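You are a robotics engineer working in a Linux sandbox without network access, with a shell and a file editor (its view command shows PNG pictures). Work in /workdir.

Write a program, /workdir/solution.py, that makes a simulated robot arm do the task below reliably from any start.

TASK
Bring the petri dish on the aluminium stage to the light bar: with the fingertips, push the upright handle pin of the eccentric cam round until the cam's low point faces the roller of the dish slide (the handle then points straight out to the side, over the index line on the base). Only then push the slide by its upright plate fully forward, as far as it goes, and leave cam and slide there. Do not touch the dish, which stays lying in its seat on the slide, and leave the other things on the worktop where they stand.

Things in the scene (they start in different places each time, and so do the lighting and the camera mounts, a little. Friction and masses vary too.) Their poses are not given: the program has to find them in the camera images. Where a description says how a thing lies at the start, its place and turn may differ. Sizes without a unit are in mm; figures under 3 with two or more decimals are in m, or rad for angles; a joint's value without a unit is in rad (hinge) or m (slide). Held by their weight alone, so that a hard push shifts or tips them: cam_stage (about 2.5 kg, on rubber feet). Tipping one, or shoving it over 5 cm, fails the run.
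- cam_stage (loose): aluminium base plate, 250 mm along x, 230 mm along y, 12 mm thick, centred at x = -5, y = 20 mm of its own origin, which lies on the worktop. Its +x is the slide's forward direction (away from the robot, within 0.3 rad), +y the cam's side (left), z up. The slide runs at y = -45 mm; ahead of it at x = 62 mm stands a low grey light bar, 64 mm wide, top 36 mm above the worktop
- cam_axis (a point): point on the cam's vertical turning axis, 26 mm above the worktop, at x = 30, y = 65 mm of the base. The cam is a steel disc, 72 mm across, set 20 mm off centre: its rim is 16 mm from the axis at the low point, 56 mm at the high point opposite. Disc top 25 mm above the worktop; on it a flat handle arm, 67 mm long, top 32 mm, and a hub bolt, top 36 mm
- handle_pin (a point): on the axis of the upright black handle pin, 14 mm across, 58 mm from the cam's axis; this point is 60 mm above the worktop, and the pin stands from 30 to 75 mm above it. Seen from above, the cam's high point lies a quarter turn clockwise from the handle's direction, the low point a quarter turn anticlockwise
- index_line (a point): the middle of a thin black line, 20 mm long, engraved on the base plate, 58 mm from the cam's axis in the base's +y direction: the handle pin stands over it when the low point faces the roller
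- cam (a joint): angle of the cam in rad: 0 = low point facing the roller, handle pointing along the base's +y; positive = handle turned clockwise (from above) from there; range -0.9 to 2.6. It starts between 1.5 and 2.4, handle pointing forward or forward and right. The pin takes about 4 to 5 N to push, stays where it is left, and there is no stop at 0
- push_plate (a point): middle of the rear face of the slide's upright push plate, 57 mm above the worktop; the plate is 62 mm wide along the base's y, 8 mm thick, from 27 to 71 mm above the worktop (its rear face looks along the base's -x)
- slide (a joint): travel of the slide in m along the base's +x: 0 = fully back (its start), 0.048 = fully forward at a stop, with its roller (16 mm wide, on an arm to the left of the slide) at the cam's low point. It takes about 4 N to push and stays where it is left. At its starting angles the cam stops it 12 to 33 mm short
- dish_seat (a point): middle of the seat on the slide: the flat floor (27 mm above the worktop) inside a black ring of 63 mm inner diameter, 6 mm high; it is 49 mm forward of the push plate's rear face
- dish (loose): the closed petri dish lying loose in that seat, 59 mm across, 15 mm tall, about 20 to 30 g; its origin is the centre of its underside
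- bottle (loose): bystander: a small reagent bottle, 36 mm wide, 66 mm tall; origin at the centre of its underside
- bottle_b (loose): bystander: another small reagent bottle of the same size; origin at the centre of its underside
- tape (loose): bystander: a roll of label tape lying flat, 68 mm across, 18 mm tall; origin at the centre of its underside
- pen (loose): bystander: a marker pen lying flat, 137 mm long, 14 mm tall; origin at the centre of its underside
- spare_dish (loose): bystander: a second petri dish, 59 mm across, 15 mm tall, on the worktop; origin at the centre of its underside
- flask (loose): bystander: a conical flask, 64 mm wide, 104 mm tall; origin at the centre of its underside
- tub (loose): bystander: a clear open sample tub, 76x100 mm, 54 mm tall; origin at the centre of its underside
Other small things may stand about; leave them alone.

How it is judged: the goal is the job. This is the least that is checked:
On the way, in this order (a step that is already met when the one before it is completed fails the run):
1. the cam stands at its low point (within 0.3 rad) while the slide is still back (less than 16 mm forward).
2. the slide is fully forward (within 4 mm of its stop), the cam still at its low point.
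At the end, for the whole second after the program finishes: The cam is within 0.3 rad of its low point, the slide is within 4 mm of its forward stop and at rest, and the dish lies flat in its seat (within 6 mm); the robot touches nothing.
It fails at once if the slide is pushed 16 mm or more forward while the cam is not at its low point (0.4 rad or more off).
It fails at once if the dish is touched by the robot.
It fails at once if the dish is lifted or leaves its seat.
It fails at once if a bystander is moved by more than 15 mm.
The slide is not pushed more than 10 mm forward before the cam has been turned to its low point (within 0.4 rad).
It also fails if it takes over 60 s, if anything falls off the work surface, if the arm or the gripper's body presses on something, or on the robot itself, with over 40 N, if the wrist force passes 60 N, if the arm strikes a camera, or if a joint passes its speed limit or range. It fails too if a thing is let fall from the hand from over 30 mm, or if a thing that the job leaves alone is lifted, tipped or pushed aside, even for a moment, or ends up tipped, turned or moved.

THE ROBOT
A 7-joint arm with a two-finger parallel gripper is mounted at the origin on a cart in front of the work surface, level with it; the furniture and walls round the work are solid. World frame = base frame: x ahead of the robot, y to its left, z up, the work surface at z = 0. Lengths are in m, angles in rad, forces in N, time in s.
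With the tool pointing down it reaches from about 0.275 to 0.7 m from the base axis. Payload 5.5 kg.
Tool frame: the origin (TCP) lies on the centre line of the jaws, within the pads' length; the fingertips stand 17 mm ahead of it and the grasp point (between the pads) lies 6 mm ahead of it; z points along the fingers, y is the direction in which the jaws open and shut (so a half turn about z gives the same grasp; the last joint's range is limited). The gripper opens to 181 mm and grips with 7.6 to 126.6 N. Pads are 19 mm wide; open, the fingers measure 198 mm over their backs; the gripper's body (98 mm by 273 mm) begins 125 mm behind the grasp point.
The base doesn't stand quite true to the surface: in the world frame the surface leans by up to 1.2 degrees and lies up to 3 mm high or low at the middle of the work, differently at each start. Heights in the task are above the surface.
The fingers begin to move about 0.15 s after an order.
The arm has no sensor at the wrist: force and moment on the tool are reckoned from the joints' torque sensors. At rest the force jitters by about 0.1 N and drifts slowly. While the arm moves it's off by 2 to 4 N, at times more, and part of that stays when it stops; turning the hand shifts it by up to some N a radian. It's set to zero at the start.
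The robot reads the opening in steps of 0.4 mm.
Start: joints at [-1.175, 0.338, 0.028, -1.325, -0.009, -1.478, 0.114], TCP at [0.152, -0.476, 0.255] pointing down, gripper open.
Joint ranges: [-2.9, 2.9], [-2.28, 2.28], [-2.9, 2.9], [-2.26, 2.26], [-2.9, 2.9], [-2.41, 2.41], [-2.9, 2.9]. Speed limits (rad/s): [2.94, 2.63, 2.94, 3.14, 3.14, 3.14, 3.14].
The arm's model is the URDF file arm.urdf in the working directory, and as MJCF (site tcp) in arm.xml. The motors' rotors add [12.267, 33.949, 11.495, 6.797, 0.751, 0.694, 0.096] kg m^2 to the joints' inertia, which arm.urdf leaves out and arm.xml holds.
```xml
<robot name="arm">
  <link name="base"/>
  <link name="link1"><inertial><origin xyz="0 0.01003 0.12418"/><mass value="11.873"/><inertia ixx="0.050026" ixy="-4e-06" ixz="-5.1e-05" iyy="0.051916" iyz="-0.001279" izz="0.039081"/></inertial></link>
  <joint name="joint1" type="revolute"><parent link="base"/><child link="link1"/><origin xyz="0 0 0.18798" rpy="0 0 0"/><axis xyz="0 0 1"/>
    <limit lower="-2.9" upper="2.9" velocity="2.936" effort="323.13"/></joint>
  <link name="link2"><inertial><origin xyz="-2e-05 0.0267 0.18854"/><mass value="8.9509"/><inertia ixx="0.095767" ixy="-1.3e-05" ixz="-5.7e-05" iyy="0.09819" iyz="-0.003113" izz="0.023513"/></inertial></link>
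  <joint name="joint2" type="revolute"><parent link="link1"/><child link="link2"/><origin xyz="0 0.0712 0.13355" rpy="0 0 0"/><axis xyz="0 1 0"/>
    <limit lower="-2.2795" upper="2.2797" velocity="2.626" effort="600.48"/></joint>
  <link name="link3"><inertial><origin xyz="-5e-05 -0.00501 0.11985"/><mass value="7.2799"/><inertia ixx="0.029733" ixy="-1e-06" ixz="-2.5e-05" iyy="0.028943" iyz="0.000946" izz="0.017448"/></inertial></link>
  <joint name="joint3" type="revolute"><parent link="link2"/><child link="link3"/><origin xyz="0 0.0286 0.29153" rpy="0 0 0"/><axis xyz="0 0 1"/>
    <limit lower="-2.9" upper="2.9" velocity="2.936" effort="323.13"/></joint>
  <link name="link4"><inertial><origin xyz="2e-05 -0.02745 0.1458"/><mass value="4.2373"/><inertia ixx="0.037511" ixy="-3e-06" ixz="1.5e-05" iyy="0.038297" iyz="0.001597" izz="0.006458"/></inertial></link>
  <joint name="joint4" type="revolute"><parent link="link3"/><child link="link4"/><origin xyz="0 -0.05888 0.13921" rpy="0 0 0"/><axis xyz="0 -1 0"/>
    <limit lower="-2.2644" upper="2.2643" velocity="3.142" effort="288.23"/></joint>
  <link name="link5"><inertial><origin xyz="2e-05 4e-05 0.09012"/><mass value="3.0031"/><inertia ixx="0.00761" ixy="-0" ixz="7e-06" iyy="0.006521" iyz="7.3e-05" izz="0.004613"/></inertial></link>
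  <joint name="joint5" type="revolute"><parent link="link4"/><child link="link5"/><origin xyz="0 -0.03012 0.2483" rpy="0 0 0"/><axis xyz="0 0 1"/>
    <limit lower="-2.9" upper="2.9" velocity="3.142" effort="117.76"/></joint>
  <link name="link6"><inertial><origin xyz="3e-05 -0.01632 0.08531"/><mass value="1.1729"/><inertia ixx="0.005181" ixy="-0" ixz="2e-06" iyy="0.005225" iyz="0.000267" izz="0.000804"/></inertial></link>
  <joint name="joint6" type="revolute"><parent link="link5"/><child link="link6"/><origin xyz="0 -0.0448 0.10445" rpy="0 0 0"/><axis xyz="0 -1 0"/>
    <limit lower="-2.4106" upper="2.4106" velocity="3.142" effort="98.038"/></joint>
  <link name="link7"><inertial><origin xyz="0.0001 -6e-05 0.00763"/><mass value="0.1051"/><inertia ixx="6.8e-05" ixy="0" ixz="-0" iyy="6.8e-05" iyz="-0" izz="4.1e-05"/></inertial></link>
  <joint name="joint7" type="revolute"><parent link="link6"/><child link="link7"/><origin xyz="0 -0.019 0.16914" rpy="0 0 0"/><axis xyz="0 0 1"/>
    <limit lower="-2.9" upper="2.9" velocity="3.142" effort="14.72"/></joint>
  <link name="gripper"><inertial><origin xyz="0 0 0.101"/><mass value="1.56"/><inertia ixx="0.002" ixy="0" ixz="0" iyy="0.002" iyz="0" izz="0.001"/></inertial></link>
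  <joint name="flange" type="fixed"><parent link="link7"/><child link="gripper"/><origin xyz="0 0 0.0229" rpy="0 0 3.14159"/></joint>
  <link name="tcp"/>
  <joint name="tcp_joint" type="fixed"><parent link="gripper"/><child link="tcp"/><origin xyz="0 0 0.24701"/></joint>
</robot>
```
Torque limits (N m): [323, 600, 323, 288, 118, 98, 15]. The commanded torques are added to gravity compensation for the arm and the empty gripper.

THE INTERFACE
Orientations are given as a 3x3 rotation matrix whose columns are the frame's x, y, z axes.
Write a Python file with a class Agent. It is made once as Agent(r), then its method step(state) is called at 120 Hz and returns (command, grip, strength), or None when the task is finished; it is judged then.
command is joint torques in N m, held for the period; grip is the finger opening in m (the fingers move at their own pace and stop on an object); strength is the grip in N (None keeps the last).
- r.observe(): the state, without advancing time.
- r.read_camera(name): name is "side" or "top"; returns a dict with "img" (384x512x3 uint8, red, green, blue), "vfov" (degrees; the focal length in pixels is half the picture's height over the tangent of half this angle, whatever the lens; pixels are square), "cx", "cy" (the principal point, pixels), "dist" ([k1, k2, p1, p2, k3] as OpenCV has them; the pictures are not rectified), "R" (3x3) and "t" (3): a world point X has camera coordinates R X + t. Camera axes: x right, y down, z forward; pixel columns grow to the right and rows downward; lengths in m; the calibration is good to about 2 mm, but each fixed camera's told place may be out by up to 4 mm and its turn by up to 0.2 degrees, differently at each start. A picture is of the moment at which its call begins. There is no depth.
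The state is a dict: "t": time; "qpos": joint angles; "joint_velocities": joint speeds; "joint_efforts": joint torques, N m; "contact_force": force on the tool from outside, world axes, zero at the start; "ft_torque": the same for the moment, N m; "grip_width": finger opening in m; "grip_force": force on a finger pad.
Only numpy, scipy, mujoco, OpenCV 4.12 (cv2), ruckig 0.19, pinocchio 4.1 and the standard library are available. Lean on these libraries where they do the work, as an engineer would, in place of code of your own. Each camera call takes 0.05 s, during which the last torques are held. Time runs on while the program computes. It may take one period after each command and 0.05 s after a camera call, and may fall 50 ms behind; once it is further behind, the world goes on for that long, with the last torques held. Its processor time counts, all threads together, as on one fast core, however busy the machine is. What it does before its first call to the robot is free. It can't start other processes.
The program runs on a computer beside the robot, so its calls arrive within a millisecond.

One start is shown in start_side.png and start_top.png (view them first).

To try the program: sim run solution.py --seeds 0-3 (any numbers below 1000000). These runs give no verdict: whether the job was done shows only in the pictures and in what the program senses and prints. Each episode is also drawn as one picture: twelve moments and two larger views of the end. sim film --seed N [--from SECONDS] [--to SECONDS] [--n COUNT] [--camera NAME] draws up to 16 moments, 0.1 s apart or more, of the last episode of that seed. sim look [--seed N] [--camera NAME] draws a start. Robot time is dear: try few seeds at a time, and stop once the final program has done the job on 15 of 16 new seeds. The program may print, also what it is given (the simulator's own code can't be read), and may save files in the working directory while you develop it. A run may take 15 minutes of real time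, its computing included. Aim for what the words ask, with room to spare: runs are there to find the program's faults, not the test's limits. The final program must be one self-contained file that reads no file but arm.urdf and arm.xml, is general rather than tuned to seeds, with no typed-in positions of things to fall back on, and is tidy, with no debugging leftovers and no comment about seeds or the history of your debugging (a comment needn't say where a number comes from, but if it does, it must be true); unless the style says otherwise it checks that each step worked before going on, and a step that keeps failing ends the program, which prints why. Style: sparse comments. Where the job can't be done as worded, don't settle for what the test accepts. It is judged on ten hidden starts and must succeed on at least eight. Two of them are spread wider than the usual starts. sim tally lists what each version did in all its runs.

View /workdir/start_side.png

View /workdir/start_top.png

```bash
cd /workdir; ls -la; cat arm.xml; sim --help; nproc
```

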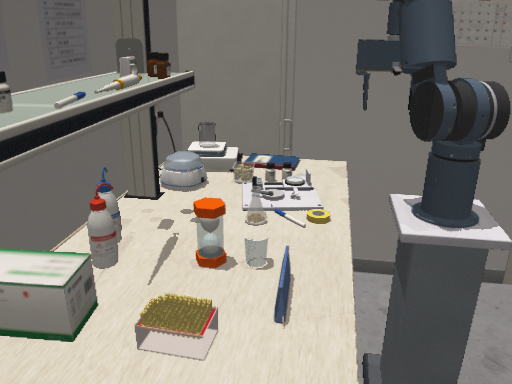

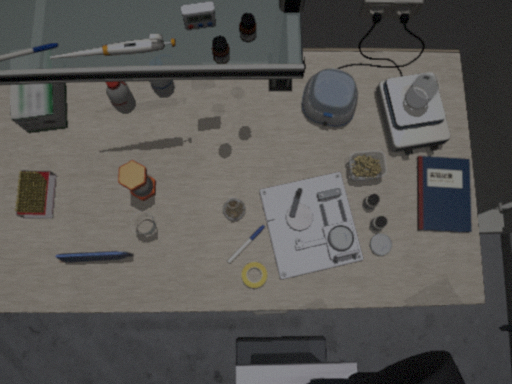

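```text
total 588
drwxr-xr-x  3 agent agent   4096 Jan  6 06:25 .
drwxr-xr-x 23 root  root    4096 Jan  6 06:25 ..
-rw-r--r--  1 agent agent   3493 Jan  1  1970 arm.urdf
-rw-r--r--  1 agent agent   2426 Jan  1  1970 arm.xml
drwxr-xr-x  2 agent agent   4096 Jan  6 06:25 pics
-rw-r--r--  1 agent agent 268549 Jan  1  1970 start_side.png
-rw-r--r--  1 agent agent 310413 Jan  1  1970 start_top.png
<mujoco model="arm">
  <compiler angle="radian" eulerseq="XYZ"/>
  <worldbody>
    <body name="link1" pos="0 0 0.18798" euler="0 0 0">
      <joint name="joint1" axis="0 0 1" range="-2.9 2.9" armature="12.3"/>
      <inertial pos="0 0.01003 0.12418" mass="11.873" fullinertia="0.050026 0.051916 0.039081 -4e-06 -5.1e-05 -0.001279"/>
      <body name="link2" pos="0 0.0712 0.13355" euler="0 0 0">
        <joint name="joint2" axis="0 1 0" range="-2.2795 2.2797" armature="33.9"/>
        <inertial pos="-2e-05 0.0267 0.18854" mass="8.9509" fullinertia="0.095767 0.09819 0.023513 -1.3e-05 -5.7e-05 -0.003113"/>
        <body name="link3" pos="0 0.0286 0.29153" euler="0 0 0">
          <joint name="joint3" axis="0 0 1" range="-2.9 2.9" armature="11.5"/>
          <inertial pos="-5e-05 -0.00501 0.11985" mass="7.2799" fullinertia="0.029733 0.028943 0.017448 -1e-06 -2.5e-05 0.000946"/>
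          <body name="link4" pos="0 -0.05888 0.13921" euler="0 0 0">
            <joint name="joint4" axis="0 -1 0" range="-2.2644 2.2643" armature="6.8"/>
            <inertial pos="2e-05 -0.02745 0.1458" mass="4.2373" fullinertia="0.037511 0.038297 0.006458 -3e-06 1.5e-05 0.001597"/>
            <body name="link5" pos="0 -0.03012 0.2483" euler="0 0 0">
              <joint name="joint5" axis="0 0 1" range="-2.9 2.9" armature="0.751"/>
              <inertial pos="2e-05 4e-05 0.09012" mass="3.0031" fullinertia="0.00761 0.006521 0.004613 -0 7e-06 7.3e-05"/>
              <body name="link6" pos="0 -0.0448 0.10445" euler="0 0 0">
                <joint name="joint6" axis="0 -1 0" range="-2.4106 2.4106" armature="0.694"/>
                <inertial pos="3e-05 -0.01632 0.08531" mass="1.1729" fullinertia="0.005181 0.005225 0.000804 -0 2e-06 0.000267"/>
                <body name="link7" pos="0 -0.019 0.16914" euler="0 0 0">
                  <joint name="joint7" axis="0 0 1" range="-2.9 2.9" armature="0.0962"/>
                  <inertial pos="0.0001 -6e-05 0.00763" mass="0.1051" fullinertia="6.8e-05 6.8e-05 4.1e-05 0 -0 -0"/>
                  <body name="gripper" pos="0 0 0.0229" euler="0 0 3.14159">
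                    <inertial pos="0 0 0.101" mass="1.56" diaginertia="0.002 0.002 0.001"/>
                    <site name="tcp" pos="0 0 0.24701"/>
                  </body>
                </body>
              </body>
            </body>
          </body>
        </body>
      </body>
    </body>
  </worldbody>
</mujoco>usage: sim [-h] {run,look,film,tally} ...

positional arguments:
  {run,look,film,tally}

options:
  -h, --help            show this help message and exit
4
```

```bash
cd /workdir; sim run --help; sim look --help; sim film --help; for s in 1 2 3; do sim look --seed $s; done; ls pics; python -c "
import cv2
a=cv2.imread('start_top.png')[160:300,240:400];b=cv2.imread('start_side.png')[145:235,220:350]
cv2.imwrite('/tmp/a.png',cv2.resize(a,None,fx=7,fy=7,interpolation=cv2.INTER_CUBIC)*2);cv2.imwrite('/tmp/b.png',cv2.resize(b,None,fx=8,fy=8,interpolation=cv2.INTER_CUBIC))"
```

View /tmp/a.png

View /tmp/b.png

```text
usage: sim run [-h] [--seeds SEEDS] [--film] program

positional arguments:
  program

options:
  -h, --help     show this help message and exit
  --seeds SEEDS
  --film
usage: sim look [-h] [--seed SEED] [--camera CAMERA]

options:
  -h, --help       show this help message and exit
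  --seed SEED
  --camera CAMERA
usage: sim film [-h] [--seed SEED] [--from START] [--to STOP] [--n N]
                [--camera CAMERA]

options:
  -h, --help       show this help message and exit
  --seed SEED
  --from START
  --to STOP
  --n N
  --camera CAMERA
picture: /workdir/pics/look_1.png
picture: /workdir/pics/look_2.png
picture: /workdir/pics/look_3.png
look_1.png
look_2.png
look_3.png
```

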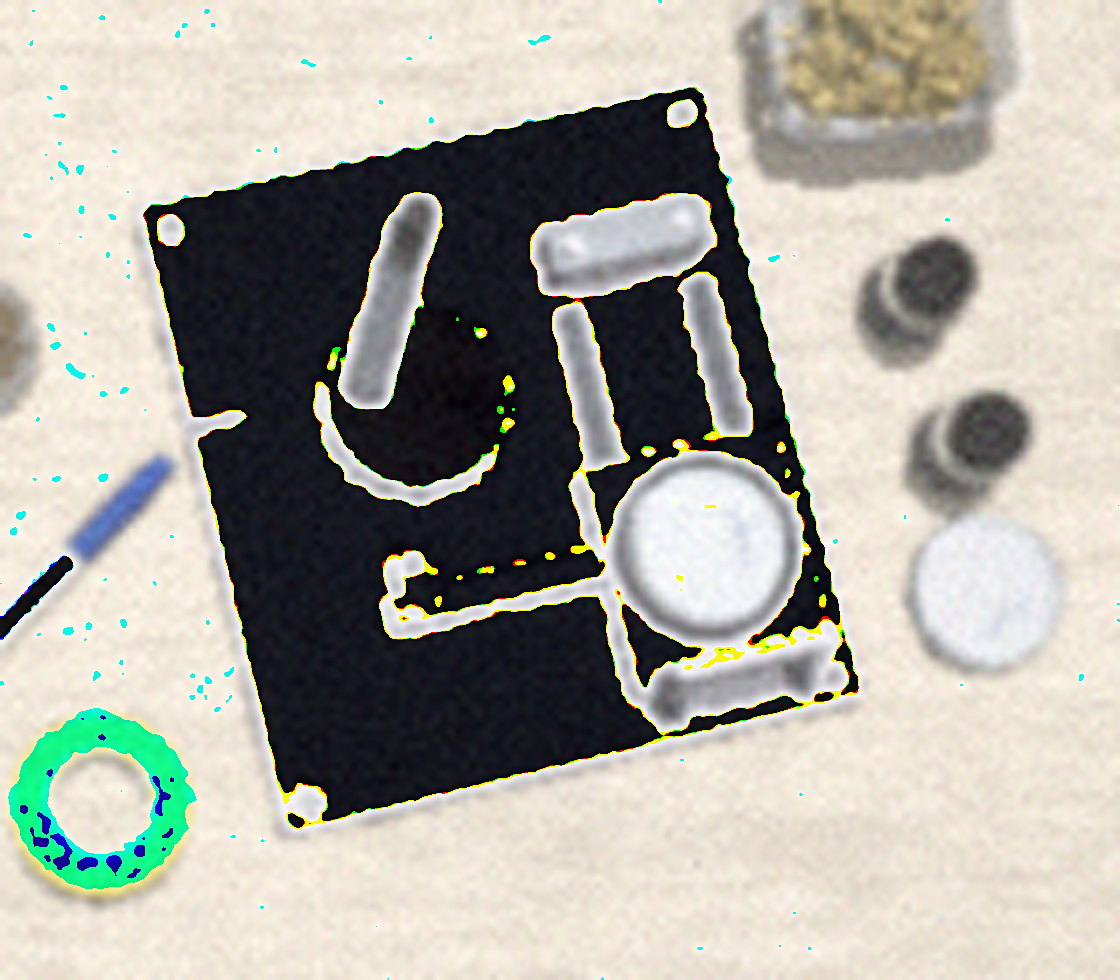

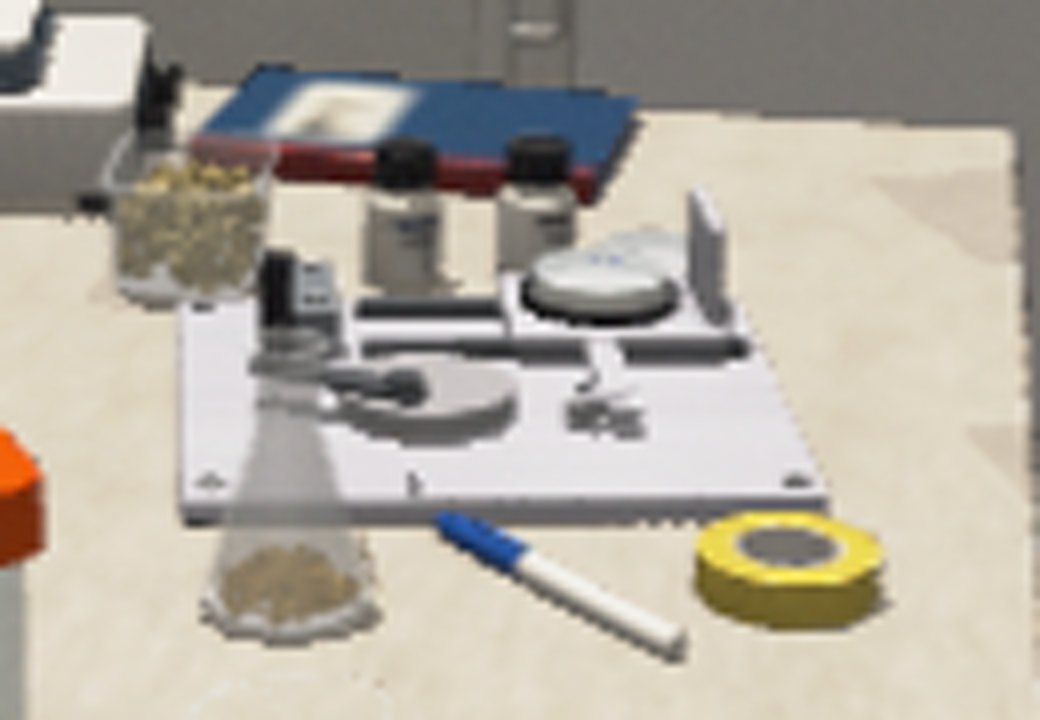

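View /workdir/pics/look_1.png

View /workdir/pics/look_2.png

View /workdir/pics/look_3.png

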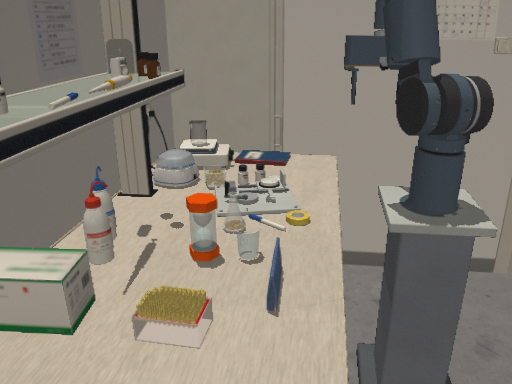

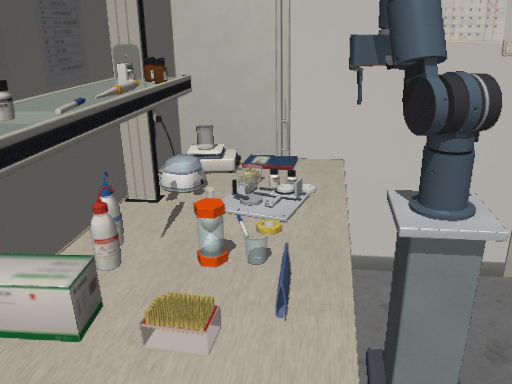

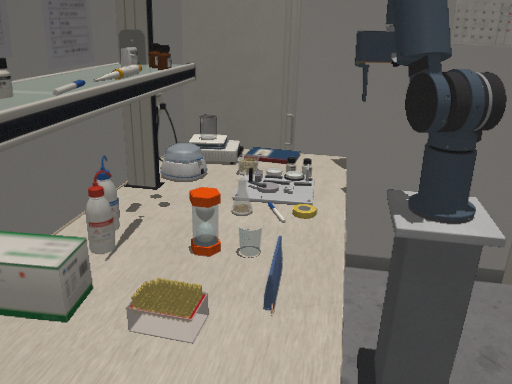

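```bash
cd /workdir; mkdir -p data; cat > cap.py <<'E'
import pickle,os,numpy as np
class Agent:
    def __init__(s,r):
        n=len(os.listdir('data'))
        d={k:[r.read_camera(k) for _ in range(2)] for k in('top','side')}
        d['s']=r.observe()
        pickle.dump(d,open(f'data/{n}.pkl','wb'))
        if n<2:
            print(d['s'])
            for k in('top','side'):
                c=d[k][0];print({a:b for a,b in c.items() if a!='img'},-np.array(c['R']).T@c['t'])
    def step(s,st): return None
E
for s in 0 1 2 3 4 5 6 7 8 9 10 11; do sim run cap.py --seeds $s; done; ls data; sim tally
```

```text
seed 0: ran (1.5 s)
  peaks (forces smoothed over 0.04 s; joint_speed as a share of its limit): {'wrist_N': 0.04, 'joint_speed': 0.0}
  printed:
    {'t': 0.2, 'qpos': array([-1.17520131,  0.33867203,  0.02807513, -1.32553936, -0.00920386,
           -1.47850173,  0.11409991]), 'joint_velocities': array([ 2.81128368e-04,  5.72194445e-04, -6.99667802e-04,  1.81139263e-04,
            6.50287746e-04, -4.41595195e-04,  6.29022345e-06]), 'joint_efforts': array([-3.45176690e-01, -5.45805218e+01, -3.37819919e+00,  2.57674631e+01,
           -1.71554663e+00,  3.23354474e-03, -2.47786551e-02]), 'contact_force': array([-0.09120919, -0.04389672, -0.03020302]), 'ft_torque': array([0.0056362 , 0.01600253, 0.00762361]), 'grip_force': 0.0, 'grip_width': 0.18101599999999998}
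    {'vfov': 41.08374417933, 'cx': 262.0083692470237, 'cy': 201.4425757154898, 'dist': array([-0.11068943,  0.        ,  0.        ,  0.        ,  0.        ]), 'R': array([[ 0.00403157, -0.99995387, -0.00871809],
           [-0.98687035, -0.00257083, -0.16149397],
           [ 0.1614641 ,  0.0092547 , -0.98683519]]), 't': array([0.11315851, 0.56641767, 1.29131034])} [0.35002433 0.10265877 1.36677004]
    {'vfov': 47.02568152437353, 'cx': 257.3080324679342, 'cy': 188.5784163640003, 'dist': array([-0.08247209,  0.        ,  0.        ,  0.        ,  0.        ]), 'R': array([[-0.98648735, -0.16308295, -0.01570568],
           [-0.04075748,  0.33712385, -0.94057766],
           [ 0.15868694, -0.92722784, -0.33921526]]), 't': array([0.55223693, 0.05972055, 1.35232544])} [0.33261242 1.323841   0.5235745 ]
1 run
seed 1: ran (1.5 s)
  peaks (forces smoothed over 0.04 s; joint_speed as a share of its limit): {'wrist_N': 0.03, 'joint_speed': 0.0}
  printed:
    {'t': 0.2, 'qpos': array([-1.17522405,  0.33867355,  0.0280716 , -1.32555068, -0.00920302,
           -1.47850017,  0.11410687]), 'joint_velocities': array([-1.09134197e-03, -2.94208143e-04, -2.28563944e-04, -9.00550020e-05,
           -1.37414779e-04,  2.36143808e-04, -5.82320350e-04]), 'joint_efforts': array([ 8.02653116e-01, -5.50044971e+01, -2.85854260e+00,  2.57843761e+01,
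           -1.65970855e+00,  4.95549672e-02, -3.98129123e-02]), 'contact_force': array([-0.0385676 , -0.04164421, -0.08202741]), 'ft_torque': array([ 0.00907077,  0.00274561, -0.01231605]), 'grip_force': 0.0, 'grip_width': 0.18101599999999998}
    {'vfov': 41.08374417933, 'cx': 262.0083692470237, 'cy': 201.4425757154898, 'dist': array([-0.11068943,  0.        ,  0.        ,  0.        ,  0.        ]), 'R': array([[-0.01911119, -0.99979413,  0.00681609],
           [-0.99248059,  0.01814613, -0.12104957],
           [ 0.12090097, -0.00907824, -0.99262306]]), 't': array([0.10575442, 0.53470471, 1.30966677])} [0.37436516 0.10791929 1.36401038]
    {'vfov': 47.02568152437353, 'cx': 257.3080324679342, 'cy': 188.5784163640003, 'dist': array([-0.08247209,  0.        ,  0.        ,  0.        ,  0.        ]), 'R': array([[-0.9890149 , -0.14756859,  0.00854646],
           [-0.05964595,  0.34551282, -0.93651655],
           [ 0.13524751, -0.92673858, -0.3505192 ]]), 't': array([0.54733256, 0.05815822, 1.37546921])} [0.35876017 1.33537507 0.53191674]
1 run
seed 2: ran (1.5 s)
  peaks (forces smoothed over 0.04 s; joint_speed as a share of its limit): {'wrist_N': 0.05, 'joint_speed': 0.0}
1 run
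seed 3: ran (1.5 s)
  peaks (forces smoothed over 0.04 s; joint_speed as a share of its limit): {'wrist_N': 0.04, 'joint_speed': 0.0}
1 run
seed 4: ran (1.5 s)
  peaks (forces smoothed over 0.04 s; joint_speed as a share of its limit): {'wrist_N': 0.07, 'joint_speed': 0.0}
1 run
seed 5: ran (1.5 s)
  peaks (forces smoothed over 0.04 s; joint_speed as a share of its limit): {'wrist_N': 0.03, 'joint_speed': 0.0}
1 run
seed 6: ran (1.5 s)
  peaks (forces smoothed over 0.04 s; joint_speed as a share of its limit): {'wrist_N': 0.03, 'joint_speed': 0.0}
1 run
seed 7: ran (1.5 s)
  peaks (forces smoothed over 0.04 s; joint_speed as a share of its limit): {'wrist_N': 0.04, 'joint_speed': 0.0}
1 run
seed 8: ran (1.5 s)
  peaks (forces smoothed over 0.04 s; joint_speed as a share of its limit): {'wrist_N': 0.05, 'joint_speed': 0.0}
1 run
seed 9: ran (1.5 s)
  peaks (forces smoothed over 0.04 s; joint_speed as a share of its limit): {'wrist_N': 0.07, 'joint_speed': 0.0}
1 run
seed 10: ran (1.5 s)
  peaks (forces smoothed over 0.04 s; joint_speed as a share of its limit): {'wrist_N': 0.03, 'joint_speed': 0.0}
1 run
seed 11: ran (1.5 s)
  peaks (forces smoothed over 0.04 s; joint_speed as a share of its limit): {'wrist_N': 0.03, 'joint_speed': 0.0}
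1 run
0.pkl
1.pkl
10.pkl
11.pkl
2.pkl
3.pkl
4.pkl
5.pkl
6.pkl
7.pkl
8.pkl
9.pkl
version 1, cap.py: 12 runs, on seeds 0-11; peak wrist force 0 N, highest fall 0 mm, largest shift of a thing to be left alone 0 mm
The program as it stands hasn't run.
```

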